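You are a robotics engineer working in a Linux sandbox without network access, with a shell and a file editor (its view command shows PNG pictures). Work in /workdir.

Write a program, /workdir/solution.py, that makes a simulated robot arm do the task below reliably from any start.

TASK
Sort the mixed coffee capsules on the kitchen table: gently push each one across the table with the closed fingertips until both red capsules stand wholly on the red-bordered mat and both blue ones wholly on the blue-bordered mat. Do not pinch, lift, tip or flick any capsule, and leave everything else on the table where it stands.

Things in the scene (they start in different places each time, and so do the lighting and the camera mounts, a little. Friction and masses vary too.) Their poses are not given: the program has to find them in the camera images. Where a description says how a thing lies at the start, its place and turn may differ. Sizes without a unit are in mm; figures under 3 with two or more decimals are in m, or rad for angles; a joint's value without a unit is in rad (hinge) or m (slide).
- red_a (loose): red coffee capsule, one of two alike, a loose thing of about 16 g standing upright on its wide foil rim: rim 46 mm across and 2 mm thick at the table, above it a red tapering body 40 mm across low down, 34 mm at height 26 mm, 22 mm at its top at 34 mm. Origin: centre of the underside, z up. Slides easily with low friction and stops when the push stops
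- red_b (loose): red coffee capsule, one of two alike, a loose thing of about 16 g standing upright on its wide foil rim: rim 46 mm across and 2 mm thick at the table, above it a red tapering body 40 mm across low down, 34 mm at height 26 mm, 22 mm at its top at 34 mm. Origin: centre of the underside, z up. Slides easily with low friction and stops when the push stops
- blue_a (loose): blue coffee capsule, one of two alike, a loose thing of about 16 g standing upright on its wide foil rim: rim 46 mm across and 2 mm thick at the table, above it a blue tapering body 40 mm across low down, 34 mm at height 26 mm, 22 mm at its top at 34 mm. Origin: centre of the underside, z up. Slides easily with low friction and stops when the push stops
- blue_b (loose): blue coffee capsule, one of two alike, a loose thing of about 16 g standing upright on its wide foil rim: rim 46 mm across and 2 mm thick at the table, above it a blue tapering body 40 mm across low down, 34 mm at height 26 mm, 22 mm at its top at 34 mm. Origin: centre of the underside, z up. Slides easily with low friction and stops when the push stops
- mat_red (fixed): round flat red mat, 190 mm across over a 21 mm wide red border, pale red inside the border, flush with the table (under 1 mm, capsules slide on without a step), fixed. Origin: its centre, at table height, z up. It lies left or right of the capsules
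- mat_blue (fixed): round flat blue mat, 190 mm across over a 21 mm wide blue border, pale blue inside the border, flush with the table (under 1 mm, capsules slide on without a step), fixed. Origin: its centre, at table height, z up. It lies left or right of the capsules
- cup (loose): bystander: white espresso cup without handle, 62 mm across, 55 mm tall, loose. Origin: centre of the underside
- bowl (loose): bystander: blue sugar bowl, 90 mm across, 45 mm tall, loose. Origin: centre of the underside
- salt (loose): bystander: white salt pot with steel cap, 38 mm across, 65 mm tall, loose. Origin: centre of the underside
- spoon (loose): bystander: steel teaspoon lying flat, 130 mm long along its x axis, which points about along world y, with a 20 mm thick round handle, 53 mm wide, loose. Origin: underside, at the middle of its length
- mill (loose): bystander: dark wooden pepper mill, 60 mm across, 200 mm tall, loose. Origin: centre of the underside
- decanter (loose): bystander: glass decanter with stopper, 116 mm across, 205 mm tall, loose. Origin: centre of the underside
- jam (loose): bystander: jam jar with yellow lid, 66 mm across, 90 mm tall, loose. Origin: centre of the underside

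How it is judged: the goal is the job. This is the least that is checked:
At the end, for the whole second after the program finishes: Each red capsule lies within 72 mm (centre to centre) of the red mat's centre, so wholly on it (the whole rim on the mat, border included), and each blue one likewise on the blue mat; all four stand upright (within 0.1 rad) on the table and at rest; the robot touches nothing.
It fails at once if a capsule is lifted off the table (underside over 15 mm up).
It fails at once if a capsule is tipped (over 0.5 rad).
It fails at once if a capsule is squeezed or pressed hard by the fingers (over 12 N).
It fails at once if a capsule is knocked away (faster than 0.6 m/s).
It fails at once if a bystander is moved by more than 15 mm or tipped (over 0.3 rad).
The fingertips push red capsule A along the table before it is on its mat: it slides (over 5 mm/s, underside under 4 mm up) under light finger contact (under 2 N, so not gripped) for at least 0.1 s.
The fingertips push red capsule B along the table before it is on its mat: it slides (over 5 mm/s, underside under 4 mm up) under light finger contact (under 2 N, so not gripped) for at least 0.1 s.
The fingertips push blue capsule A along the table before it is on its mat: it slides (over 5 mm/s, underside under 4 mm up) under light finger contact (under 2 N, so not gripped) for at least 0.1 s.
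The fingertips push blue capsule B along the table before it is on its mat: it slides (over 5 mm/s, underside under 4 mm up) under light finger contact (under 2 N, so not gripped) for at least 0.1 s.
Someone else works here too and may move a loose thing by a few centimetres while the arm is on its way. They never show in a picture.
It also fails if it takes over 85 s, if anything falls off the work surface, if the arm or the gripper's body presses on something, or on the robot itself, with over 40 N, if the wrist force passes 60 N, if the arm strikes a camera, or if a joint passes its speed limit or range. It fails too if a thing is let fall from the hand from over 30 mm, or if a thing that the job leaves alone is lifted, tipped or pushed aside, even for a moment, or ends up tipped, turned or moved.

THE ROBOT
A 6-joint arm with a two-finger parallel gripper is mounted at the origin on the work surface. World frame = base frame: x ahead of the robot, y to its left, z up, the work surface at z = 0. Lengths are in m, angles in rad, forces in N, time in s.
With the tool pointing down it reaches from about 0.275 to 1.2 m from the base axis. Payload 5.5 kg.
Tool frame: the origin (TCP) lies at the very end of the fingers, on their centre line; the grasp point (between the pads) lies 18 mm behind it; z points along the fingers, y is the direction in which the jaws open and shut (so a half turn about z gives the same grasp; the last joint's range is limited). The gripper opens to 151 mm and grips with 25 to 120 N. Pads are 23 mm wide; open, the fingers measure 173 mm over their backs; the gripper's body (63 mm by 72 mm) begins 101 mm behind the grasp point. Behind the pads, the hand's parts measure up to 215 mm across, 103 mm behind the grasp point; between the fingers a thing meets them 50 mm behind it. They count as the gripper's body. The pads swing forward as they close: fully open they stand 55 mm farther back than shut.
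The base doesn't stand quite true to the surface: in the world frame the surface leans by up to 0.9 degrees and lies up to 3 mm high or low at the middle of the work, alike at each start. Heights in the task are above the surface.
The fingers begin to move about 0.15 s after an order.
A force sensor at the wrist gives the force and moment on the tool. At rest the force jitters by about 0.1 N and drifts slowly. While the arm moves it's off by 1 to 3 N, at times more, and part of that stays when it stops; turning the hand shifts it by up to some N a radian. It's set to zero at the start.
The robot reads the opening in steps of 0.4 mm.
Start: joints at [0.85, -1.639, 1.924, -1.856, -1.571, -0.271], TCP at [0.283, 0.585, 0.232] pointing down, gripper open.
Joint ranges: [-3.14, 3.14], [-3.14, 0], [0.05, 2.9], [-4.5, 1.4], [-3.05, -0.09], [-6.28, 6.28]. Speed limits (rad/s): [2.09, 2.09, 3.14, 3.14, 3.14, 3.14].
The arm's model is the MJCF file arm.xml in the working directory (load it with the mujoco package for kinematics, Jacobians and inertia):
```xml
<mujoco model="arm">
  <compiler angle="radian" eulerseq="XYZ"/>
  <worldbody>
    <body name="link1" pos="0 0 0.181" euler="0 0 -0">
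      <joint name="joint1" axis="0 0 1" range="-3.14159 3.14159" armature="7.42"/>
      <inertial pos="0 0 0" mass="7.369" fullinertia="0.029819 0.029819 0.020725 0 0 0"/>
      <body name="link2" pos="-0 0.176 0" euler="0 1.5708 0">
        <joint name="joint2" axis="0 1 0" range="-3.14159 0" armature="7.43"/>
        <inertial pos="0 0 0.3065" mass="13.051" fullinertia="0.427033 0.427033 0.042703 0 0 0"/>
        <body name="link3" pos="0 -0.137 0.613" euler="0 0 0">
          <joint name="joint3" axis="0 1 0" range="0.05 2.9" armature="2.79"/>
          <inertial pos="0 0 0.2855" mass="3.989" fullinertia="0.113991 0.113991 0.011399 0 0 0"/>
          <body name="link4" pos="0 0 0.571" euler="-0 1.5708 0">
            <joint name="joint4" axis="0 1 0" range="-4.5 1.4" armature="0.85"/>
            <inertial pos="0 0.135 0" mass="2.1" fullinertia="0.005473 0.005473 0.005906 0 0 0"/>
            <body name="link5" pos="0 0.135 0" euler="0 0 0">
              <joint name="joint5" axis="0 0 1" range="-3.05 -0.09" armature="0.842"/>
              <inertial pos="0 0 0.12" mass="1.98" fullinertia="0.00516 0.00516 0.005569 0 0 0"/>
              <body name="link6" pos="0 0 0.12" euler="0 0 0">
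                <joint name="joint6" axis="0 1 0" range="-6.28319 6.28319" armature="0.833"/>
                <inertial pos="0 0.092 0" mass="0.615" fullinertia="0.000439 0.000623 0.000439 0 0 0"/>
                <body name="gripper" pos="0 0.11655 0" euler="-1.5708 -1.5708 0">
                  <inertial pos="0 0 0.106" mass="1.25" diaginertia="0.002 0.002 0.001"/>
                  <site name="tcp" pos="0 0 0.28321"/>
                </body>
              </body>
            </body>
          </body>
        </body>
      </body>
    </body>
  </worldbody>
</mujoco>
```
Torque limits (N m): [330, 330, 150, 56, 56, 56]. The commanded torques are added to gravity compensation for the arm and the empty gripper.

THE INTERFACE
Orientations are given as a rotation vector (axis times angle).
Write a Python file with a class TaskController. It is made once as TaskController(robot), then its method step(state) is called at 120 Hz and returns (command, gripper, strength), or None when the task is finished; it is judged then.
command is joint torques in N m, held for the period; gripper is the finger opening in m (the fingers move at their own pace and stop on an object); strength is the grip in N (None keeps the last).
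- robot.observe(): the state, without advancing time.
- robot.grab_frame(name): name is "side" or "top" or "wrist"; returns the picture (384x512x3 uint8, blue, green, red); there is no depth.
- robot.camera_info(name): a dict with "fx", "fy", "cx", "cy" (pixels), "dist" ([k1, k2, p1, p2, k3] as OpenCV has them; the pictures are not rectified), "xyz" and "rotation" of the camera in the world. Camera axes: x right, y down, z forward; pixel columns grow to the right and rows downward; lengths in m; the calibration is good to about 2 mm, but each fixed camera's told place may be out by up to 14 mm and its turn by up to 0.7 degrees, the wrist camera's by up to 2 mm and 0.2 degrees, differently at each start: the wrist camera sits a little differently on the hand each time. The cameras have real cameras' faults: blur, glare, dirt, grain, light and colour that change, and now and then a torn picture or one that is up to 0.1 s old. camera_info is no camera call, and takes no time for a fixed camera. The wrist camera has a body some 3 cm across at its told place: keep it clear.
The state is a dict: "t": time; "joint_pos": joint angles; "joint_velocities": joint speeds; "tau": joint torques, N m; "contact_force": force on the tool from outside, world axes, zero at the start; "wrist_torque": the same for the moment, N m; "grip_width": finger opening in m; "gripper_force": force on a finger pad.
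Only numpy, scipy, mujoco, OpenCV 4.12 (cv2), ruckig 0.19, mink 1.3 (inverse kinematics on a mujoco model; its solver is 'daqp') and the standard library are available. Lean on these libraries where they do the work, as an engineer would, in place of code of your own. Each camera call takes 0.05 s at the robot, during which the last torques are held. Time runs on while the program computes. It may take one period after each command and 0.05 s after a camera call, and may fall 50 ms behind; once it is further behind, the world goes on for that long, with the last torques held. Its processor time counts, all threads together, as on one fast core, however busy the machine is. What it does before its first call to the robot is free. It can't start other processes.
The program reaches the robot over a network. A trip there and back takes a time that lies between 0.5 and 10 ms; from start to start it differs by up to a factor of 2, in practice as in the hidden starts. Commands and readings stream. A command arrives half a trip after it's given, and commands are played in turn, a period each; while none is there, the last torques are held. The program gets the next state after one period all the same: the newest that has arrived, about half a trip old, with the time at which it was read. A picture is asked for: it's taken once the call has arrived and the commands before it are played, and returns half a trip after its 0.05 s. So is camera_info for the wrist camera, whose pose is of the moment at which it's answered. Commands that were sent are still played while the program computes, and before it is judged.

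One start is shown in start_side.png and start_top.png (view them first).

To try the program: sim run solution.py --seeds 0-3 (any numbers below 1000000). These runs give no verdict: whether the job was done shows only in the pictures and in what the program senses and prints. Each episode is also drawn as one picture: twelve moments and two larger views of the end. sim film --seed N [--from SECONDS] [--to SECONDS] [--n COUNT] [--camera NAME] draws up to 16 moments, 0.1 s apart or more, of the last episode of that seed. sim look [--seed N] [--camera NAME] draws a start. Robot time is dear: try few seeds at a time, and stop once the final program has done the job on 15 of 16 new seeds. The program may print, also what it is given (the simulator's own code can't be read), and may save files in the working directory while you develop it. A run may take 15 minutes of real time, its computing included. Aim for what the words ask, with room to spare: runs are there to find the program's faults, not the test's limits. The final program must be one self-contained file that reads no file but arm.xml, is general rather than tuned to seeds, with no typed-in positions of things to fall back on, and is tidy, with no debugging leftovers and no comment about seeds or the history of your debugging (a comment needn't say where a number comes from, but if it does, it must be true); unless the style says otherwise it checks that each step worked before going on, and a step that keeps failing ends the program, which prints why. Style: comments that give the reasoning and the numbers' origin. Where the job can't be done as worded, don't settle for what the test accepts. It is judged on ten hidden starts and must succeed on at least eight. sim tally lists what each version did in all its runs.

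View /workdir/start_side.png

View /workdir/start_top.png

```bash
cd /workdir; ls -la; sim --help; sim run --help; sim look --help; nproc; python -V
```

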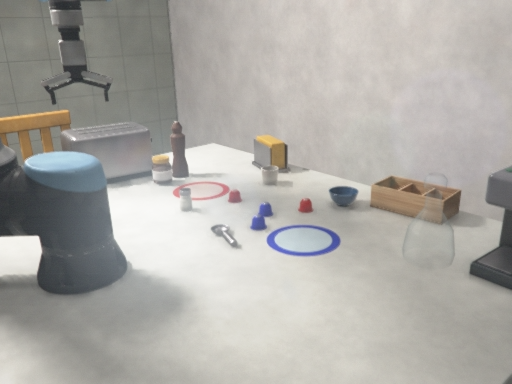

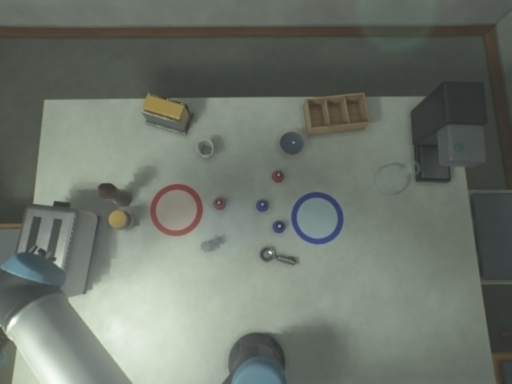

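```text
total 408
drwxr-xr-x  3 agent agent   4096 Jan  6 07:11 .
drwxr-xr-x 23 root  root    4096 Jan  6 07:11 ..
-rw-r--r--  1 agent agent   1917 Jan  1  1970 arm.xml
drwxr-xr-x  2 agent agent   4096 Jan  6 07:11 pics
-rw-r--r--  1 agent agent 222256 Jan  1  1970 start_side.png
-rw-r--r--  1 agent agent 175368 Jan  1  1970 start_top.png
usage: sim [-h] {run,look,film,tally} ...

positional arguments:
  {run,look,film,tally}

options:
  -h, --help            show this help message and exit
usage: sim run [-h] [--seeds SEEDS] [--film] program

positional arguments:
  program

options:
  -h, --help     show this help message and exit
  --seeds SEEDS
  --film
usage: sim look [-h] [--seed SEED] [--camera CAMERA]

options:
  -h, --help       show this help message and exit
  --seed SEED
  --camera CAMERA
4
Python 3.13.15
```

```bash
cd /workdir; for s in 1 2 3 4 5 6; do sim look --seed $s --camera top; done; sim look --seed 1 --camera wrist; sim look --seed 1 --camera side; ls pics; sim tally
```

```text
picture: /workdir/pics/look_1.png
picture: /workdir/pics/look_2.png
picture: /workdir/pics/look_3.png
picture: /workdir/pics/look_4.png
picture: /workdir/pics/look_5.png
picture: /workdir/pics/look_6.png
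picture: /workdir/pics/look_7.png
picture: /workdir/pics/look_8.png
look_1.png
look_2.png
look_3.png
look_4.png
look_5.png
look_6.png
look_7.png
look_8.png
no runs yet
```

```bash
cd /workdir; python -c "
import cv2,numpy as np
I=[cv2.imread(f'pics/look_{i}.png') for i in range(1,9)]
print([i.shape for i in I])
cv2.imwrite('m.png',np.vstack([np.hstack(I[0:3]),np.hstack(I[3:6]),np.hstack([I[6],I[7],I[7]*0])]))"
```

View /workdir/m.png

```text
[(384, 512, 3), (384, 512, 3), (384, 512, 3), (384, 512, 3), (384, 512, 3), (384, 512, 3), (384, 512, 3), (384, 512, 3)]
```

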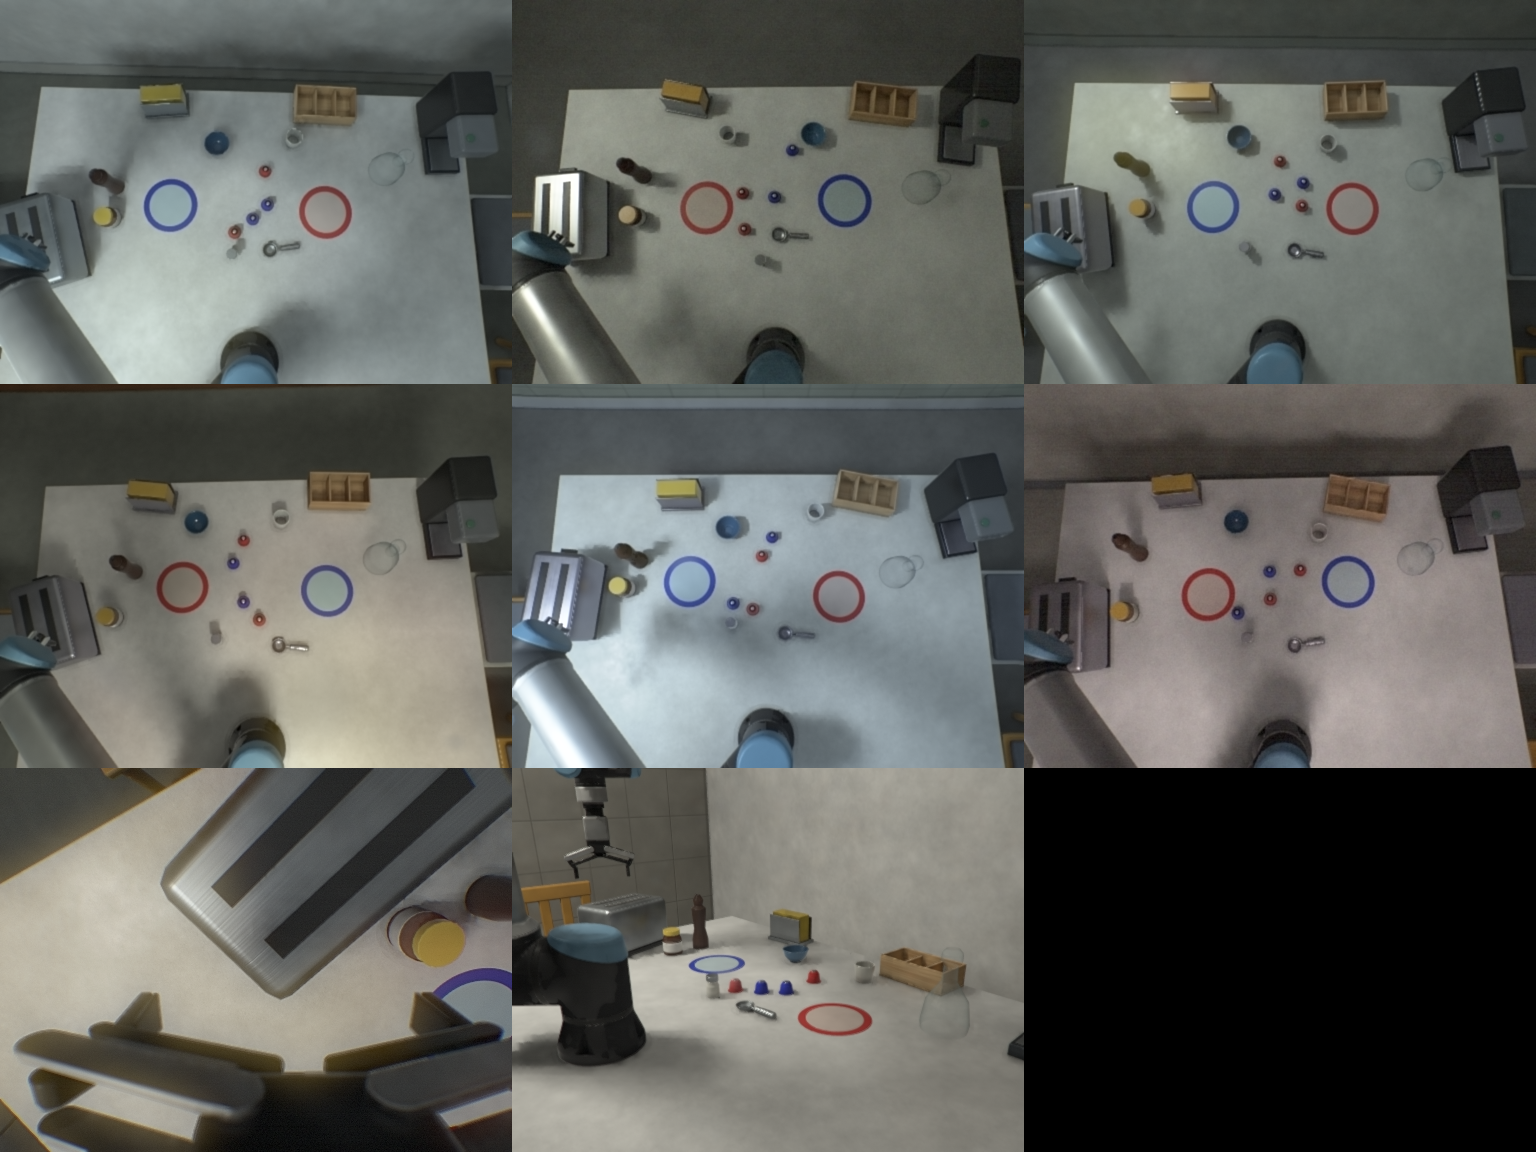

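```bash
cd /workdir; mkdir -p dev; cat > probe.py <<'E'
import numpy as np, mujoco, cv2, pickle, time
from scipy.spatial.transform import Rotation as Rot
DT=1/120
class TaskController:
    def __init__(s,robot):
        s.m=mujoco.MjModel.from_xml_path('arm.xml'); s.d=mujoco.MjData(s.m)
        s.r=robot; s.g=s.run(); s.log=[]; s.pics=[]; s.I=np.zeros(6)
    def fk(s,q):
        s.d.qpos[:]=q; mujoco.mj_kinematics(s.m,s.d); mujoco.mj_comPos(s.m,s.d)
        return s.d.site_xpos[0].copy(), s.d.site_xmat[0].reshape(3,3).copy()
    def ik(s,p,R,q):
        q=q.copy()
        for i in range(30):
            pp,RR=s.fk(q); e=np.r_[p-pp,Rot.from_matrix(R@RR.T).as_rotvec()]
            if np.abs(e).max()<1e-6: break
            J=np.zeros((6,6)); mujoco.mj_jacSite(s.m,s.d,J[:3],J[3:],0); q+=np.linalg.solve(J,e)
        return q
    def tau(s,q,v,a):
        st=s.st; s.fk(st['joint_pos']); mujoco.mj_crb(s.m,s.d); M=np.zeros((6,6)); mujoco.mj_fullM(s.m,M,s.d.qM) if hasattr(s.d,'qM') else mujoco.mj_fullM(s.m,s.d,M)
        e=q-st['joint_pos']; w=20; s.I+=e*DT
        t=M@(a+w*w*e+2*w*(v-st['joint_velocities'])+w**3*.2*s.I)
        s.log.append(np.r_[st['t'],q,v,a,st['joint_pos'],st['joint_velocities'],t,st['tau'],st['contact_force'],st['grip_width']])
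        return t
    def move(s,p,yaw,T):
        p0,y0=s.p,s.yaw; t0=s.st['t']
        def Q(t):
            u=np.clip(t/T,0,1); u=u**3*(10-15*u+6*u*u); y=y0+(yaw-y0)*u
            return s.ik(p0+(np.array(p)-p0)*u,Rot.from_euler('z',y).as_matrix()@np.diag([1,-1,-1.]),s.q)
        while s.st['t']<t0+T+.3:
            t=s.st['t']-t0; a,b,c=Q(t-.02),Q(t),Q(t+.02); s.q=b
            yield s.tau(b,(c-a)/.04,(a+c-2*b)/.0004)
        s.p,s.yaw=np.array(p),yaw
    def snap(s,names):
        for n in names:
            t0=s.st['t']; im=s.r.grab_frame(n); t1=s.r.observe()['t']; ci=s.r.camera_info(n); st=s.r.observe()
            s.pics.append((n,im,ci,st)); print(n,t0,t1,st['t'])
            if n=='wrist':
                p,R=s.fk(st['joint_pos']); print(' rel',R.T@(np.array(ci['xyz'])-p),(Rot.from_matrix(R).inv()*Rot.from_rotvec(ci['rotation'])).as_rotvec())
            for i in range(10): yield s.tau(s.q,np.zeros(6),np.zeros(6))
    def run(s):
        s.q=np.array(s.st['joint_pos']); s.p,R=s.fk(s.q); s.yaw=np.arctan2(R[1,0],R[0,0]); print(s.p,R,s.yaw,s.st)
        for n in('top','side','wrist'): print(s.r.camera_info(n))
        yield from s.snap(['top','side','wrist'])
        y=s.yaw
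        yield from s.move(s.p+[0,0,.08],y,.8)
        yield from s.move([.5,0,.3],y,2)
        yield from s.snap(['top','side','wrist'])
        for yy in (np.pi,np.pi/2,0):
            yield from s.move([.55,0,.25],yy*np.sign(y),1.5)
            yield from s.snap(['side','wrist'])
        yield from s.move([.55,0,.09],np.pi/2*np.sign(y),1.5)
        yield from s.snap(['top','side','wrist'])
        yield from s.move([.55,0,.09],np.pi*np.sign(y),1.5)
        yield from s.snap(['top','side','wrist'])
        yield from s.move([.55,.15,.09],np.pi*np.sign(y),4)
        pickle.dump((np.array(s.log),s.pics),open('dev/probe.pkl','wb'))
    def step(s,st):
        s.st={k:np.array(v) for k,v in st.items()}
        t=next(s.g,None)
        return None if t is None else (t,0.,25)
E
sim run probe.py --seeds 1
```

```text
seed 1: stopped at 0.05 s: the program stopped with an error, or used up its computing time (0.05 s)
  peaks (forces smoothed over 0.04 s; joint_speed as a share of its limit): {'wrist_N': 0.03, 'joint_speed': 0.0}
  printed:
    Traceback (most recent call last):
      File "/workdir/probe.py", line 59, in step
        t=next(s.g,None)
      File "/workdir/probe.py", line 43, in run
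        yield from s.snap(['top','side','wrist'])
      File "/workdir/probe.py", line 39, in snap
        for i in range(10): yield s.tau(s.q,np.zeros(6),np.zeros(6))
                                  ~~~~~^^^^^^^^^^^^^^^^^^^^^^^^^^^^^
      File "/workdir/probe.py", line 19, in tau
        st=s.st; s.fk(st['joint_pos']); mujoco.mj_crb(s.m,s.d); M=np.zeros((6,6)); mujoco.mj_fullM(s.m,M,s.d.qM) if hasattr(s.d,'qM') else mujoco.mj_fullM(s.m,s.d,M)
                                                                                   ~~~~~~~~~~~~~~~^^^^^^^^^^^^^^
    TypeError: mj_fullM(): incompatible function arguments. The following argument types are supported:
        1. (m: mujoco._structs.MjModel, d: mujoco._structs.MjData, dst: typing.Annotated[numpy.typing.NDArray[numpy.float64], "[m, n]", "flags.writeable", "flags.c_contiguous"]) -> None
    
    Invoked with: <mujoco._structs.MjModel object at 0x7fedb79385f0>, array([[0., 0., 0., 0., 0., 0.],
           [0., 0., 0., 0., 0., 0.],
           [0., 0., 0., 0., 0., 0.],
           [0., 0., 0., 0., 0., 0.],
           [0., 0., 0., 0., 0., 0.],
           [0., 0., 0., 0., 0., 0.]]), array([0., 0., 0., 0., 0., 0., 0., 0., 0., 0., 0., 0., 0., 0., 0., 0., 0.,
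           0., 0., 0., 0.])
    [0.28220148 0.58487917 0.2311022 ] [[ 4.34779744e-01  9.00536183e-01 -1.07606665e-03]
     [ 9.00535442e-01 -4.34780860e-01 -1.23309797e-03]
     [-1.57830252e-03 -4.32910137e-04 -9.99998661e-01]] 1.1210020460024797 {'t': array(0.), 'joint_pos': array([ 0.84999952, -1.63832398,  1.92515297, -1.85599509, -1.57079818,
           -0.27099851]), 'joint_velocities': array([-0.00049769,  0.00052383, -0.00230688, -0.00012239,  0.00289568,
            0.00223018]), 'tau': array([ 1.30328098e-01, -4.11891412e+01, -4.70397032e+01, -4.49808095e+00,
           -9.11251975e-03,  3.88873911e-03]), 'contact_force': array([0., 0., 0.]), 'wrist_torque': array([0.00705252, 0.00470141, 0.00265747]), 'gripper_force': array(0.), 'grip_width': array(0.150875)}
    {'fx': 342.1653333333333, 'fy': 342.1653333333333, 'cx': 255.5, 'cy': 191.5, 'dist': array([-0.05,  0.06,  0.  ,  0.  ,  0.  ]), 'xyz': array([0.32765173, 0.01330353, 1.19162322]), 'rotation': array([-2.14312546,  2.11012326, -0.21317125])}
    {'fx': 480.72, 'fy': 480.72, 'cx': 265.18, 'cy': 201.26, 'dist': array([0.0297, 0.    , 0.    , 0.    , 0.    ]), 'xyz': array([-0.34694252, -1.01218226,  0.52914514]), 'rotation': array([-1.82024899,  0.69947774, -0.47344644])}
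    {'fx': 314.144, 'fy': 313.36, 'cx': 256.62800000000004, 'cy': 194.548, 'dist': array([-0.05195,  0.05697,  0.00021,  0.00051, -0.01827]), 'xyz': array([0.3018784 , 0.67021367, 0.45246736]), 'rotation': array([ 2.75115549, -0.6305367 , -0.10442228])}
    top 0.0 0.05 0.05
1 run
```

```bash
cd /workdir; sed -i "s/mujoco.mj_fullM(s.m,M,s.d.qM) if hasattr(s.d,'qM') else //" probe.py; sim run probe.py --seeds 1; python -c "
import pickle,cv2,numpy as np
L,P=pickle.load(open('dev/probe.pkl','rb'))
I=[p[1] for p in P if p[0]=='wrist'][1:]
S=[p[1] for p in P if p[0]=='side']
I+=[S[-2],S[-1],[p[1] for p in P if p[0]=='top'][-1]]
cv2.imwrite('m.png',np.vstack([np.hstack(I[i:i+3]) for i in (0,3,6)]))"
```

View /workdir/m.png

```text
seed 1: ran (20.44 s)
  peaks (forces smoothed over 0.04 s; joint_speed as a share of its limit): {'wrist_N': 1.72, 'joint_speed': 0.79}
  printed:
    [0.28220148 0.58487917 0.2311022 ] [[ 4.34779744e-01  9.00536183e-01 -1.07606665e-03]
     [ 9.00535442e-01 -4.34780860e-01 -1.23309797e-03]
     [-1.57830252e-03 -4.32910137e-04 -9.99998661e-01]] 1.1210020460024797 {'t': array(0.), 'joint_pos': array([ 0.84999952, -1.63832398,  1.92515297, -1.85599509, -1.57079818,
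           -0.27099851]), 'joint_velocities': array([-0.00049769,  0.00052383, -0.00230688, -0.00012239,  0.00289568,
            0.00223018]), 'tau': array([ 1.30328098e-01, -4.11891412e+01, -4.70397032e+01, -4.49808095e+00,
           -9.11251975e-03,  3.88873911e-03]), 'contact_force': array([0., 0., 0.]), 'wrist_torque': array([0.00705252, 0.00470141, 0.00265747]), 'gripper_force': array(0.), 'grip_width': array(0.150875)}
    {'fx': 342.1653333333333, 'fy': 342.1653333333333, 'cx': 255.5, 'cy': 191.5, 'dist': array([-0.05,  0.06,  0.  ,  0.  ,  0.  ]), 'xyz': array([0.32765173, 0.01330353, 1.19162322]), 'rotation': array([-2.14312546,  2.11012326, -0.21317125])}
    {'fx': 480.72, 'fy': 480.72, 'cx': 265.18, 'cy': 201.26, 'dist': array([0.0297, 0.    , 0.    , 0.    , 0.    ]), 'xyz': array([-0.34694252, -1.01218226,  0.52914514]), 'rotation': array([-1.82024899,  0.69947774, -0.47344644])}
    {'fx': 314.144, 'fy': 313.36, 'cx': 256.62800000000004, 'cy': 194.548, 'dist': array([-0.05195,  0.05697,  0.00021,  0.00051, -0.01827]), 'xyz': array([0.3018784 , 0.67021367, 0.45246736]), 'rotation': array([ 2.75115549, -0.6305367 , -0.10442228])}
    top 0.0 0.05 0.05
    side 0.1333 0.1833 0.1833
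    wrist 0.2667 0.3167 0.3167
     rel [ 0.08505338 -0.01947909 -0.22149324] [-0.25407646 -0.25456802  1.55665835]
    top 3.8083 3.8583 3.8583
    side 3.9417 3.9917 3.9917
    wrist 4.075 4.1333 4.1333
     rel [ 0.08505346 -0.01947749 -0.22148968] [-0.25408195 -0.25457128  1.55666443]
    side 6.0167 6.0667 6.0667
    wrist 6.15 6.2 6.2
     rel [ 0.08505435 -0.01947961 -0.22148928] [-0.25408024 -0.25458643  1.55666506]
    side 8.0833 8.1333 8.1333
    wrist 8.2167 8.2667 8.2667
     rel [ 0.0850535  -0.01948011 -0.22148969] [-0.25408789 -0.25457648  1.55666125]
    side 10.15 10.2 10.2
    wrist 10.2833 10.3333 10.3333
     rel [ 0.08505293 -0.0194769  -0.2214879 ] [-0.25408115 -0.25457316  1.55665959]
    top 12.225 12.275 12.275
    side 12.3583 12.4083 12.4083
    wrist 12.4917 12.5417 12.5417
     rel [ 0.08505202 -0.01947722 -0.22149157] [-0.25409734 -0.25457578  1.55666043]
    top 14.425 14.475 14.475
    side 14.5583 14.6167 14.6167
    wrist 14.7 14.75 14.75
     rel [ 0.08505391 -0.01947681 -0.22148656] [-0.25408399 -0.25458377  1.55666295]
seed 1 drawn, picture: /workdir/pics/film_2_1.png
1 run
```

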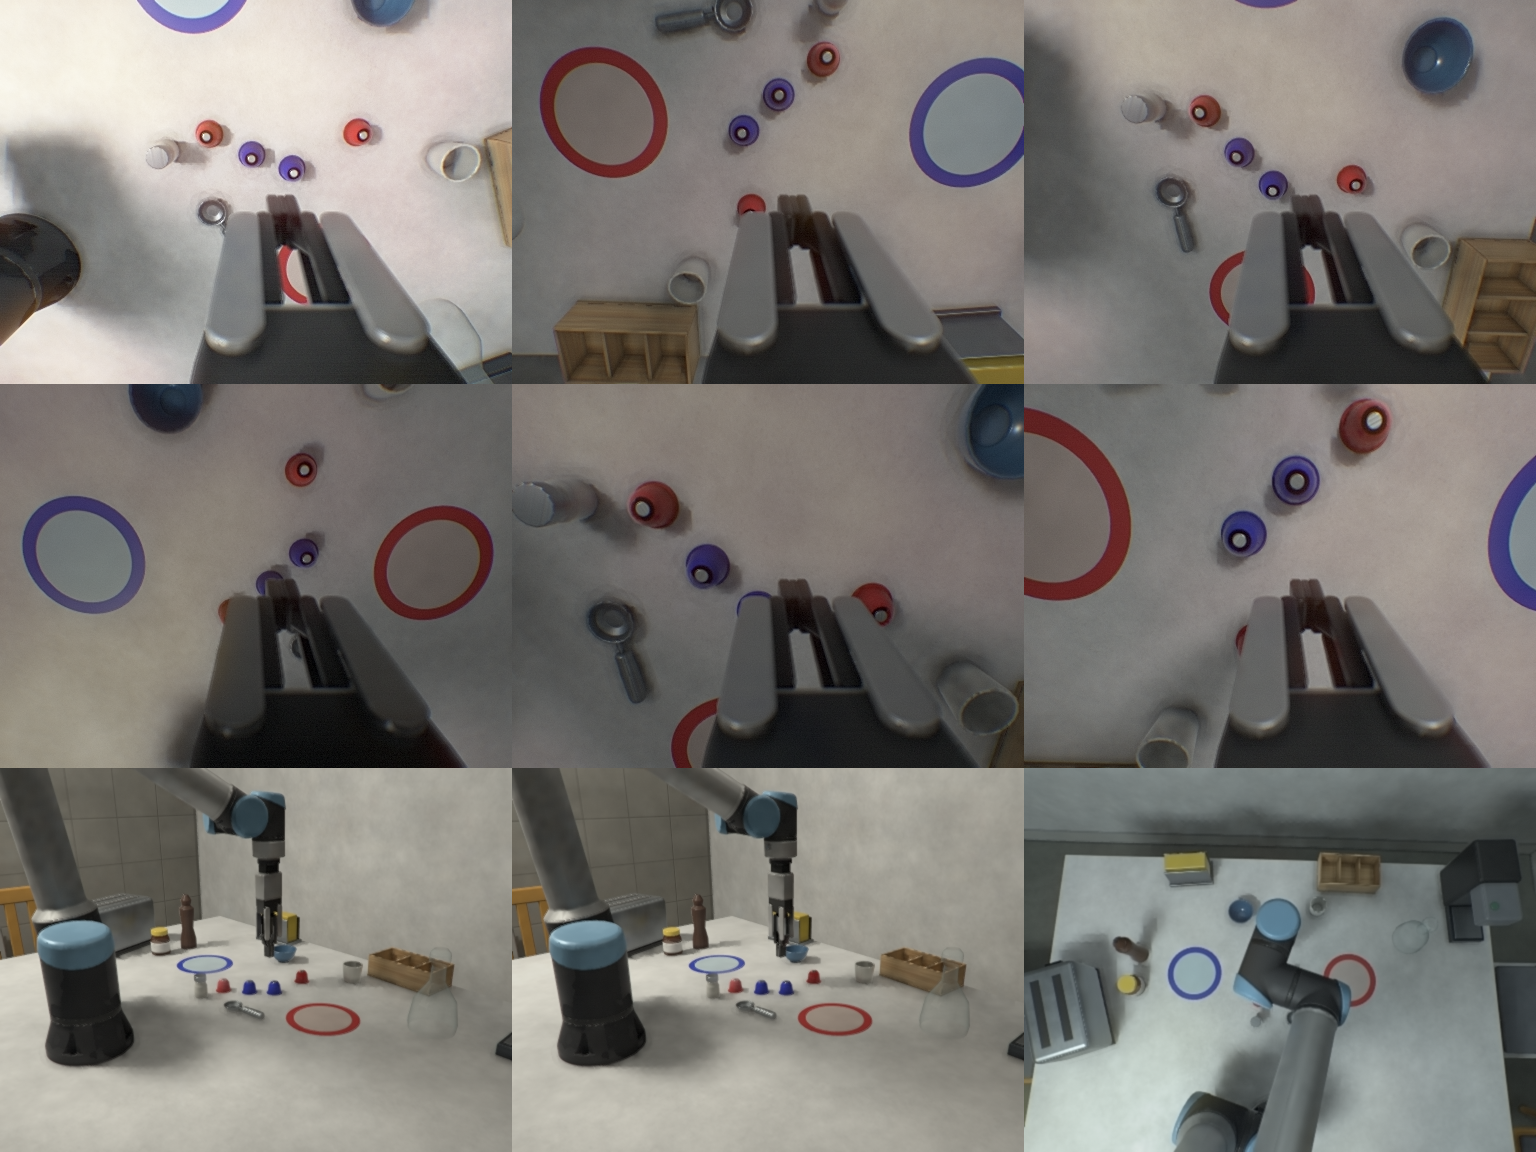

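```bash
cd /workdir; python -c "import matplotlib; print(matplotlib.__version__)"; cat > dev/a.py <<'E'
import pickle,cv2,numpy as np,mujoco
np.set_printoptions(precision=2,suppress=True,linewidth=200)
L,P=pickle.load(open('dev/probe.pkl','rb'))
m=mujoco.MjModel.from_xml_path('arm.xml'); d=mujoco.MjData(m)
def fk(q):
    d.qpos[:]=q; mujoco.mj_kinematics(m,d); return d.site_xpos[0].copy()
for r in L[::20]:
    print(f'{r[0]:.2f}',(fk(r[19:25])-fk(r[1:7]))*1e3,'v',r[7:13],'tau',r[31:37],'F',r[43:46],r[46].round(4))
print(np.std(np.diff(L[-30:,19:31],axis=0),axis=0)*1e3)
S=[p[1] for p in P if p[0]=='side'];W=[p[1] for p in P if p[0]=='wrist']
cv2.imwrite('m.png',np.hstack([cv2.resize(s[90:210,220:320],None,fx=6,fy=6,interpolation=cv2.INTER_CUBIC) for s in (S[-2],S[-1])]+[cv2.resize(W[-1][120:300,200:350],None,fx=4,fy=4,interpolation=cv2.INTER_CUBIC)]))
E
python dev/a.py
```

View /workdir/m.png

View /workdir/pics/film_2_1.png

```text
0.00 [0. 0. 0.] v [0. 0. 0. 0. 0. 0.] tau [ 0.23 -0.13  0.51  0.04 -0.1  -0.07] F [0. 0. 0.] 0.1509
0.27 [-0.04  0.04  0.08] v [0. 0. 0. 0. 0. 0.] tau [-0.69  0.79  0.49  0.03 -0.03 -0.  ] F [ 0.01  0.19 -0.02] 0.1445
0.48 [-0.02 -0.01 -0.09] v [ 0.   -0.01 -0.04  0.05  0.    0.  ] tau [-0.41 -4.61 -4.66  0.82 -0.05  0.02] F [ 0.26  0.47 -0.97] 0.1129
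0.65 [0.02 0.07 0.04] v [-0.   -0.06 -0.19  0.26  0.   -0.  ] tau [-0.07 -2.94 -5.58  0.74  0.04  0.04] F [ 0.15  0.4  -2.2 ] 0.0806
0.82 [0.14 0.09 0.06] v [ 0.   -0.07 -0.27  0.34  0.   -0.  ] tau [ 0.25  1.4  -0.11  0.15 -0.    0.07] F [ 0.11  0.84 -0.73] 0.054
0.98 [ 0.07  0.03 -0.04] v [ 0.   -0.03 -0.18  0.21 -0.    0.  ] tau [-0.27  4.34  5.74 -0.62  0.01  0.09] F [0.32 0.1  1.26] 0.0273
1.15 [-0.09 -0.12 -0.1 ] v [ 0.   -0.   -0.02  0.02  0.    0.  ] tau [ 0.27  2.78  2.94 -0.51 -0.08 -0.04] F [0.12 0.09 0.32] 0.0011
1.32 [-0.04 -0.05  0.02] v [0. 0. 0. 0. 0. 0.] tau [ 0.09  0.26 -0.4  -0.1  -0.1   0.1 ] F [0.17 0.25 0.06] 0.0
1.48 [-0.03  0.01  0.07] v [0. 0. 0. 0. 0. 0.] tau [-0.26  1.19 -0.15  0.02  0.03  0.05] F [0.36 0.07 0.01] 0.0
1.65 [ 0.01 -0.    0.01] v [-0.06 -0.05  0.04  0.   -0.   -0.06] tau [-7.47 -7.36  2.04  0.1   0.   -0.67] F [-0.36  1.48  0.05] -0.0
1.82 [-0.02  0.04  0.01] v [-0.23 -0.19  0.17  0.02 -0.   -0.23] tau [-13.89 -10.37   3.12   0.19  -0.29  -1.21] F [-0.59  2.01  0.18] -0.0
1.98 [0.08 0.06 0.07] v [-0.48 -0.35  0.3   0.05 -0.   -0.48] tau [-17.27  -9.96   2.95   0.38  -0.29  -1.6 ] F [-0.81  1.97  0.3 ] -0.0
2.15 [0.18 0.13 0.17] v [-0.78 -0.46  0.36  0.1  -0.   -0.78] tau [-20.07  -4.38   2.31   0.43  -0.29  -1.95] F [-0.37  2.86 -0.4 ] -0.0
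2.32 [0.17 0.19 0.16] v [-1.07 -0.47  0.33  0.14 -0.   -1.07] tau [-19.93   3.68  -0.54   0.21  -0.08  -1.96] F [0.74 1.34 0.57] -0.0
2.48 [0.09 0.18 0.06] v [-1.27 -0.35  0.23  0.12 -0.   -1.27] tau [-12.36  12.44  -1.91  -0.26   0.08  -1.1 ] F [ 0.78  0.65 -0.43] -0.0
2.65 [-0.07  0.23 -0.11] v [-1.24 -0.13  0.09  0.04 -0.   -1.24] tau [ 0.66 13.24 -1.81 -0.34  0.01  0.01] F [0.53 0.26 0.87] 0.0
2.82 [-0.21  0.22 -0.15] v [-0.99  0.07 -0.02 -0.04 -0.   -0.99] tau [11.    7.99 -1.59 -0.26  0.26  1.03] F [-0.25 -1.31  1.08] 0.0
2.98 [-0.21  0.08 -0.07] v [-0.66  0.15 -0.07 -0.07 -0.   -0.66] tau [15.34 -2.49 -0.87  0.07  0.24  1.29] F [ 0.06 -1.26 -0.32] 0.0
3.15 [-0.21 -0.09 -0.07] v [-0.35  0.12 -0.06 -0.05 -0.   -0.35] tau [13.47 -5.35  0.53  0.3   0.19  1.19] F [ 0.81 -1.23  0.29] 0.0
3.32 [-0.12 -0.18 -0.04] v [-0.11  0.05 -0.03 -0.02 -0.   -0.11] tau [ 9.51 -4.26  1.7   0.42  0.14  0.71] F [ 0.4  -0.7   0.02] 0.0
3.48 [-0.05 -0.13 -0.01] v [-0.  0. -0. -0. -0. -0.] tau [1.54 0.43 0.73 0.13 0.02 0.15] F [ 0.37  0.26 -0.02] 0.0
3.65 [ 0.   -0.11  0.02] v [0. 0. 0. 0. 0. 0.] tau [-0.52  0.14  0.68  0.12 -0.03 -0.08] F [ 0.02  0.29 -0.27] -0.0
3.87 [ 0.09 -0.09  0.05] v [0. 0. 0. 0. 0. 0.] tau [ 0.65  0.6   0.24  0.23 -0.02  0.16] F [ 0.15  0.58 -0.3 ] 0.0
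4.14 [-0.11  0.09 -0.1 ] v [0. 0. 0. 0. 0. 0.] tau [-2.04  0.31 -0.61 -0.05  0.06  0.17] F [ 0.04  0.56 -0.28] 0.0
4.31 [-0.02 -0.04  0.  ] v [ 0.    0.01  0.   -0.01 -0.   -0.13] tau [ 0.32  1.74  1.16 -0.04  0.13 -2.37] F [0.06 0.08 0.07] -0.0
4.47 [ 0.02 -0.03  0.03] v [ 0.01  0.04  0.01 -0.05 -0.   -0.81] tau [ 0.55  3.05  0.52 -0.28  0.11 -4.61] F [-0.28  0.16  0.43] -0.0
4.64 [-0.05  0.01 -0.03] v [ 0.03  0.09  0.02 -0.11 -0.   -1.64] tau [-0.04  3.58  0.45 -0.27  0.04 -4.71] F [0.77 0.02 0.42] -0.0
4.81 [-0.04 -0.01 -0.01] v [ 0.04  0.12  0.02 -0.14 -0.   -2.26] tau [ 0.38  1.58 -0.52 -0.22 -0.02 -3.4 ] F [0.05 0.36 0.41] 0.0
4.97 [ 0.02 -0.05  0.02] v [ 0.04  0.14  0.02 -0.16 -0.   -2.48] tau [ 0.42  0.63  0.09  0.    0.07 -1.22] F [-0.13  0.28  0.69] 0.0
5.14 [ 0.03 -0.01  0.04] v [ 0.04  0.13  0.01 -0.14 -0.   -2.22] tau [ 0.44 -1.25 -0.85  0.01  0.04  1.2 ] F [0.82 0.8  0.33] 0.0
5.31 [ 0.01  0.03 -0.  ] v [ 0.02  0.09  0.01 -0.1   0.   -1.56] tau [-1.   -2.33 -0.84  0.18 -0.03  3.18] F [-0.06  1.51  0.  ] 0.0
5.47 [-0.01 -0.01 -0.08] v [ 0.01  0.04  0.   -0.04  0.   -0.73] tau [ 1.7  -3.82 -0.7   0.29  0.02  3.6 ] F [-0.1   1.53 -0.42] 0.0
5.64 [-0.01  0.03 -0.02] v [ 0.    0.01  0.   -0.01  0.   -0.09] tau [ 0.09 -0.67  0.32  0.08  0.01  1.77] F [ 0.04  1.64 -0.22] 0.0
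5.81 [ 0.03 -0.01  0.04] v [0. 0. 0. 0. 0. 0.] tau [-0.61 -0.97 -0.96 -0.09 -0.05 -0.02] F [-0.44  1.33  0.05] 0.0
5.97 [ 0.03 -0.02  0.03] v [0. 0. 0. 0. 0. 0.] tau [ 0.03 -0.02  0.06  0.02 -0.03  0.01] F [-0.51  1.54 -0.08] 0.0
6.24 [0.15 0.22 0.07] v [0. 0. 0. 0. 0. 0.] tau [ 0.31  0.52  0.53 -0.01 -0.04 -0.07] F [-0.15  1.38  0.18] 0.0
6.41 [ 0.03 -0.06  0.03] v [ 0.    0.   -0.    0.   -0.    0.18] tau [ 0.4  -0.19 -0.42 -0.06  0.1   2.44] F [-0.39  1.69  0.24] 0.0
6.58 [-0.02 -0.05  0.  ] v [ 0.    0.   -0.    0.   -0.    0.77] tau [-0.15 -0.21  0.06 -0.07 -0.05  3.73] F [-0.37  1.74  0.38] -0.0
6.74 [ 0.   -0.03  0.02] v [ 0.    0.   -0.    0.   -0.    1.41] tau [ 0.24 -0.49 -0.2   0.05 -0.08  3.72] F [0.09 0.64 0.71] 0.0
6.91 [-0.03 -0.01 -0.05] v [-0.    0.   -0.    0.    0.    1.86] tau [ 0.38 -0.27 -0.32 -0.    0.02  2.34] F [-0.32  0.99 -0.14] 0.0
7.08 [ 0.01 -0.02  0.01] v [-0.    0.   -0.    0.    0.    1.95] tau [ 0.97 -0.65 -0.22  0.08 -0.04  0.64] F [0.31 1.28 0.69] 0.0
7.24 [ 0.02 -0.01  0.04] v [-0.    0.   -0.    0.    0.    1.67] tau [ 0.18  0.93 -0.02 -0.09 -0.05 -1.15] F [ 0.24  0.37 -0.7 ] 0.0
7.41 [ 0.    0.01 -0.01] v [-0.   0.  -0.   0.   0.   1.1] tau [-0.47 -0.37  0.08  0.01  0.04 -2.59] F [-0.03 -0.1   0.35] 0.0
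7.58 [-0.01  0.02 -0.03] v [-0.   -0.   -0.    0.    0.    0.45] tau [-0.25  0.91  0.87 -0.01 -0.03 -2.66] F [0.31 0.32 0.1 ] 0.0
7.74 [-0.03 -0.01 -0.01] v [-0.   -0.   -0.    0.    0.    0.02] tau [-0.38 -0.27  0.38  0.02 -0.02 -0.8 ] F [0.54 0.15 0.3 ] 0.0
7.91 [-0.    0.02  0.02] v [0. 0. 0. 0. 0. 0.] tau [ 0.43  1.13 -0.08  0.05 -0.03  0.04] F [0.64 0.45 0.06] 0.0
8.07 [-0.   -0.04 -0.04] v [0. 0. 0. 0. 0. 0.] tau [ 0.06 -0.98 -0.25  0.15  0.12 -0.06] F [0.44 0.53 0.44] 0.0
8.34 [ 0.1  -0.07  0.16] v [0. 0. 0. 0. 0. 0.] tau [-0.83  1.4  -0.03  0.09  0.04 -0.02] F [ 0.67  0.32 -0.02] 0.0
8.51 [-0.01 -0.03 -0.06] v [-0.   -0.   -0.    0.    0.    0.28] tau [-0.93  0.82  0.1  -0.02  0.06  2.76] F [0.32 0.17 0.11] 0.0
8.68 [-0.    0.03 -0.06] v [-0.  -0.  -0.   0.   0.   0.9] tau [-0.04 -1.09 -0.31  0.09 -0.05  3.87] F [ 0.16 -0.08 -0.31] 0.0
8.84 [-0.03  0.   -0.06] v [-0.   -0.    0.    0.    0.    1.52] tau [ 0.02 -0.24  0.66  0.04  0.05  3.51] F [ 0.42 -0.36  0.12] -0.0
9.01 [0.01 0.03 0.01] v [-0.  -0.   0.  -0.   0.   1.9] tau [-0.45  0.63  0.49  0.11 -0.01  2.07] F [-0.34 -0.16 -0.84] 0.0
9.18 [-0.05 -0.04 -0.05] v [-0.   -0.    0.   -0.    0.    1.92] tau [0.18 0.09 0.6  0.1  0.1  0.21] F [-0.04  0.33 -0.3 ] 0.0
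9.34 [ 0.02 -0.01  0.02] v [-0.   -0.    0.   -0.    0.    1.58] tau [-0.21 -1.62 -0.48  0.07 -0.04 -1.56] F [-0.9  -0.42  0.12] 0.0
9.51 [-0.01  0.01  0.  ] v [-0.   -0.    0.   -0.    0.    0.97] tau [ 0.03 -0.54 -0.15  0.02  0.02 -2.69] F [-1.07  0.2  -0.03] 0.0
9.68 [0.02 0.   0.01] v [-0.   -0.    0.   -0.    0.    0.33] tau [ 0.74 -0.33 -0.25 -0.    0.09 -2.5 ] F [-0.39  0.29 -0.21] 0.0
9.84 [-0.01  0.03 -0.04] v [-0. -0.  0. -0.  0.  0.] tau [ 0.44  0.55  0.35  0.07 -0.07 -0.11] F [-1.09  0.24  0.13] -0.0
10.01 [-0.03  0.01 -0.03] v [0. 0. 0. 0. 0. 0.] tau [-0.23 -1.69 -0.85 -0.05 -0.01 -0.04] F [-1.21 -0.02 -0.32] 0.0
10.22 [-0.2   0.11 -0.12] v [0. 0. 0. 0. 0. 0.] tau [-0.54 -0.18 -0.64 -0.11 -0.02  0.07] F [-1.18  0.04 -0.56] -0.0
10.44 [ 0.09 -0.03  0.02] v [ 0.    0.    0.   -0.   -0.   -0.01] tau [-1.01 -0.3   0.37 -0.21 -0.01 -0.51] F [-0.55  0.04  0.34] 0.0
10.61 [ 0.03 -0.03  0.06] v [ 0.    0.02  0.06 -0.08 -0.   -0.39] tau [-0.4   2.88  3.58 -0.48  0.05 -3.11] F [-0.25 -0.19  0.26] -0.0
10.78 [-0.04  0.01 -0.  ] v [ 0.    0.05  0.16 -0.2  -0.   -1.04] tau [ 0.2   4.05  3.43 -0.59  0.04 -3.77] F [-1.17  0.73  0.82] 0.0
10.94 [-0.08  0.02  0.03] v [ 0.    0.09  0.24 -0.33 -0.   -1.63] tau [-1.3   4.18  2.39 -0.71 -0.03 -3.22] F [-0.33  0.93  1.63] 0.0
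11.11 [-0.03  0.04  0.01] v [ 0.    0.13  0.27 -0.4  -0.   -1.94] tau [-1.01  2.31  0.27 -0.41 -0.04 -1.74] F [-0.42 -0.05  0.94] 0.0
11.28 [-0.   -0.01  0.04] v [ 0.    0.16  0.25 -0.4  -0.   -1.88] tau [-0.29  1.27 -0.43 -0.06 -0.06  0.22] F [0.02 0.91 0.04] 0.0
11.44 [0.01 0.   0.02] v [ 0.    0.14  0.18 -0.33 -0.   -1.47] tau [ 0.51 -2.8  -2.08  0.25  0.01  1.91] F [-0.02 -0.79 -0.86] 0.0
11.61 [0.04 0.03 0.  ] v [ 0.    0.09  0.1  -0.19 -0.   -0.84] tau [ 0.38 -5.02 -2.56  0.49  0.02  2.9 ] F [-0.45  0.35 -0.69] 0.0
11.78 [ 0.04 -0.02  0.02] v [ 0.    0.03  0.03 -0.05 -0.   -0.23] tau [-1.41 -2.99 -1.95  0.46  0.04  2.31] F [ 0.24  0.4  -0.52] -0.0
11.94 [ 0.07 -0.06  0.03] v [0. 0. 0. 0. 0. 0.] tau [-0.01  0.35  0.2   0.1  -0.1  -0.02] F [0.51 0.12 0.22] -0.0
12.11 [ 0.02  0.   -0.01] v [0. 0. 0. 0. 0. 0.] tau [ 0.71 -0.12 -0.02 -0.1   0.06  0.05] F [ 0.31 -0.08  0.03] 0.0
12.32 [ 0.   -0.16  0.01] v [0. 0. 0. 0. 0. 0.] tau [ 0.12  1.09  0.09  0.02  0.04 -0.08] F [0.53 0.45 0.28] 0.0
12.59 [ 0.15 -0.08  0.13] v [0. 0. 0. 0. 0. 0.] tau [ 0.4   0.01 -0.37 -0.09  0.01 -0.03] F [0.41 0.92 0.44] 0.0
12.76 [-0.1   0.04 -0.09] v [ 0.    0.    0.   -0.   -0.   -0.21] tau [ 0.49 -0.06 -0.71 -0.12  0.03 -2.41] F [-0.07  0.46  0.46] 0.0
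12.93 [-0.06  0.03 -0.04] v [ 0.   0.   0.  -0.  -0.  -0.8] tau [-1.22  0.77 -0.39  0.12 -0.01 -3.71] F [0.81 0.56 0.82] 0.0
13.09 [-0.01  0.02 -0.02] v [ 0.    0.    0.   -0.   -0.   -1.44] tau [-0.36 -1.15  0.21  0.   -0.06 -3.6 ] F [ 0.59  1.6  -0.1 ] 0.0
13.26 [0.03 0.04 0.01] v [ 0.   -0.    0.   -0.   -0.   -1.87] tau [ 0.57  0.95 -0.07 -0.03 -0.09 -2.23] F [ 0.96  1.22 -0.3 ] 0.0
13.43 [ 0.01 -0.   -0.01] v [ 0.   -0.    0.   -0.   -0.   -1.95] tau [ 0.52 -0.62 -0.53  0.05 -0.02 -0.44] F [ 0.64  0.82 -0.57] 0.0
13.59 [-0.03  0.   -0.04] v [ 0.   -0.    0.   -0.   -0.   -1.65] tau [-0.85  1.6   0.61  0.12 -0.04  1.36] F [ 0.08  0.7  -0.31] 0.0
13.76 [-0.   -0.01  0.02] v [-0.   -0.    0.   -0.    0.   -1.07] tau [-0.84  0.8   0.14 -0.04  0.01  2.68] F [0.5  1.18 0.33] 0.0
13.93 [ 0.04 -0.    0.05] v [-0.   -0.    0.   -0.    0.   -0.42] tau [-0.19 -0.03  0.78  0.    0.    2.62] F [-0.01  1.72 -0.3 ] 0.0
14.09 [-0.04 -0.   -0.04] v [-0.   -0.    0.   -0.    0.   -0.02] tau [ 1.33 -1.81 -0.39 -0.01 -0.07  0.67] F [-0.16  1.56  0.4 ] 0.0
14.26 [-0.02 -0.01 -0.02] v [0. 0. 0. 0. 0. 0.] tau [-0.2  -0.8  -0.68 -0.   -0.06 -0.04] F [-0.15  1.38  0.09] 0.0
14.43 [-0.02  0.02  0.  ] v [0. 0. 0. 0. 0. 0.] tau [-0.7   0.7  -0.22  0.   -0.04  0.06] F [ 0.13  1.5  -0.1 ] 0.0
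14.70 [-0.08  0.09 -0.12] v [0. 0. 0. 0. 0. 0.] tau [ 0.02  1.13  0.23 -0.03  0.06 -0.  ] F [0.33 1.53 0.07] 0.0
14.92 [-0.01 -0.08 -0.  ] v [ 0.  0. -0.  0. -0.  0.] tau [-1.19  0.05  0.12  0.01 -0.07  0.01] F [-0.36  1.86 -0.14] 0.0
15.08 [-0.07 -0.07 -0.14] v [ 0.01  0.   -0.   -0.   -0.    0.01] tau [ 0.59 -0.22  0.24  0.01 -0.03  0.01] F [-0.06  1.1   0.04] 0.0
15.25 [-0.05  0.02 -0.08] v [ 0.02  0.   -0.   -0.   -0.    0.02] tau [ 0.33 -0.62  0.09  0.04  0.    0.16] F [-0.01  1.47 -0.56] 0.0
15.42 [-0.03  0.   -0.03] v [ 0.03  0.   -0.   -0.   -0.    0.03] tau [ 0.67  0.93 -0.47 -0.03 -0.    0.14] F [0.28 1.17 0.06] 0.0
15.58 [ 0.01 -0.01  0.  ] v [ 0.05  0.   -0.   -0.   -0.    0.05] tau [ 0.78  0.79 -0.18  0.06 -0.03  0.12] F [-0.4   0.85 -0.24] 0.0
15.75 [0.01 0.01 0.02] v [ 0.06  0.   -0.   -0.   -0.    0.06] tau [ 0.81  0.11 -0.28 -0.04 -0.06  0.13] F [-0.29  1.55 -0.5 ] 0.0
15.92 [-0.03  0.01 -0.05] v [ 0.08  0.   -0.   -0.   -0.    0.08] tau [ 1.48 -0.95 -0.46  0.04  0.11  0.15] F [ 0.18  1.5  -0.11] -0.0
16.08 [ 0.   -0.01  0.01] v [ 0.1  0.  -0.  -0.  -0.   0.1] tau [ 1.17 -0.27  0.29  0.04  0.05  0.1 ] F [-0.04  0.77 -0.37] 0.0
16.25 [ 0.05 -0.05  0.07] v [ 0.11  0.01 -0.01 -0.   -0.    0.11] tau [ 2.15 -1.25 -0.04 -0.03  0.07  0.12] F [-0.16  1.42 -0.29] 0.0
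16.42 [ 0.   -0.01  0.03] v [ 0.12  0.01 -0.01 -0.   -0.    0.12] tau [ 1.4  -0.35 -0.1  -0.11 -0.05  0.09] F [-0.01  1.44  0.07] 0.0
16.58 [ 0.02  0.   -0.02] v [ 0.13  0.01 -0.01 -0.   -0.    0.13] tau [ 0.21  0.2  -0.19  0.08  0.04  0.03] F [ 0.09  1.28 -0.04] 0.0
16.75 [-0.02 -0.01 -0.02] v [ 0.13  0.02 -0.01 -0.   -0.    0.13] tau [ 1.72 -0.33 -0.07  0.02  0.05  0.09] F [-0.35  1.6   0.3 ] 0.0
16.92 [ 0.01 -0.02 -0.  ] v [ 0.13  0.02 -0.02 -0.   -0.    0.13] tau [ 0.93  0.25 -0.64 -0.08  0.03  0.18] F [0.29 1.17 0.25] 0.0
17.08 [-0.03  0.   -0.04] v [ 0.13  0.02 -0.02 -0.   -0.    0.13] tau [-0.01 -0.2  -0.47 -0.    0.01 -0.03] F [-0.09  0.97 -0.26] 0.0
17.25 [-0.02 -0.02 -0.03] v [ 0.12  0.02 -0.02 -0.   -0.    0.12] tau [ 0.86  0.16 -0.43 -0.01  0.02  0.1 ] F [-0.01  1.18 -0.33] 0.0
17.42 [-0.02  0.02 -0.01] v [ 0.11  0.02 -0.02 -0.   -0.    0.11] tau [ 0.09 -0.58 -0.56 -0.1  -0.02  0.06] F [-0.19  1.51 -0.3 ] 0.0
17.58 [0.03 0.01 0.04] v [ 0.1   0.02 -0.02 -0.   -0.    0.1 ] tau [-0.04 -0.17  0.12  0.08 -0.08 -0.03] F [ 0.08  1.48 -0.14] 0.0
17.75 [ 0.01 -0.   -0.01] v [ 0.08  0.02 -0.02 -0.   -0.    0.08] tau [-0.77 -1.15 -0.93 -0.1  -0.02 -0.06] F [0.11 1.57 0.16] 0.0
17.92 [-0.02  0.02 -0.  ] v [ 0.06  0.02 -0.01 -0.   -0.    0.06] tau [ 0.19  0.51 -0.84 -0.01  0.01 -0.01] F [ 0.35  1.58 -0.19] 0.0
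18.08 [ 0.    0.01 -0.01] v [ 0.05  0.01 -0.01 -0.   -0.    0.05] tau [-1.37 -0.38 -0.83 -0.19 -0.05 -0.03] F [0.27 1.35 0.02] 0.0
18.25 [-0.04 -0.01 -0.04] v [ 0.03  0.01 -0.01 -0.   -0.    0.03] tau [-0.26  0.12 -0.11  0.02  0.05 -0.06] F [0.34 1.23 0.18] 0.0
18.42 [-0.04 -0.01 -0.05] v [ 0.02  0.   -0.   -0.   -0.    0.02] tau [-0.89  0.35 -0.56 -0.06  0.1  -0.04] F [-0.23  1.46  0.03] 0.0
18.58 [ 0.01 -0.    0.04] v [ 0.01  0.   -0.   -0.   -0.    0.01] tau [-1.29 -0.05 -0.37 -0.14  0.09 -0.03] F [ 0.26  1.41 -0.04] 0.0
18.75 [0.02 0.03 0.03] v [ 0.  0. -0. -0. -0.  0.] tau [-1.09 -0.94 -0.84 -0.09  0.   -0.04] F [ 0.18  1.16 -0.12] 0.0
18.92 [-0.01 -0.   -0.01] v [0. 0. 0. 0. 0. 0.] tau [-1.01  0.45 -0.24 -0.01 -0.06 -0.04] F [ 0.09  1.01 -0.02] 0.0
19.08 [ 0.   -0.   -0.01] v [0. 0. 0. 0. 0. 0.] tau [ 0.75  0.15  0.49  0.05  0.08 -0.04] F [ 0.18  1.02 -0.03] 0.0
[0.01 0.01 0.   0.01 0.01 0.01 2.33 2.44 2.07 2.15 2.06 1.76]
Traceback (most recent call last):
  File "<string>", line 1, in <module>
    import matplotlib; print(matplotlib.__version__)
    ^^^^^^^^^^^^^^^^^
ModuleNotFoundError: No module named 'matplotlib'
```

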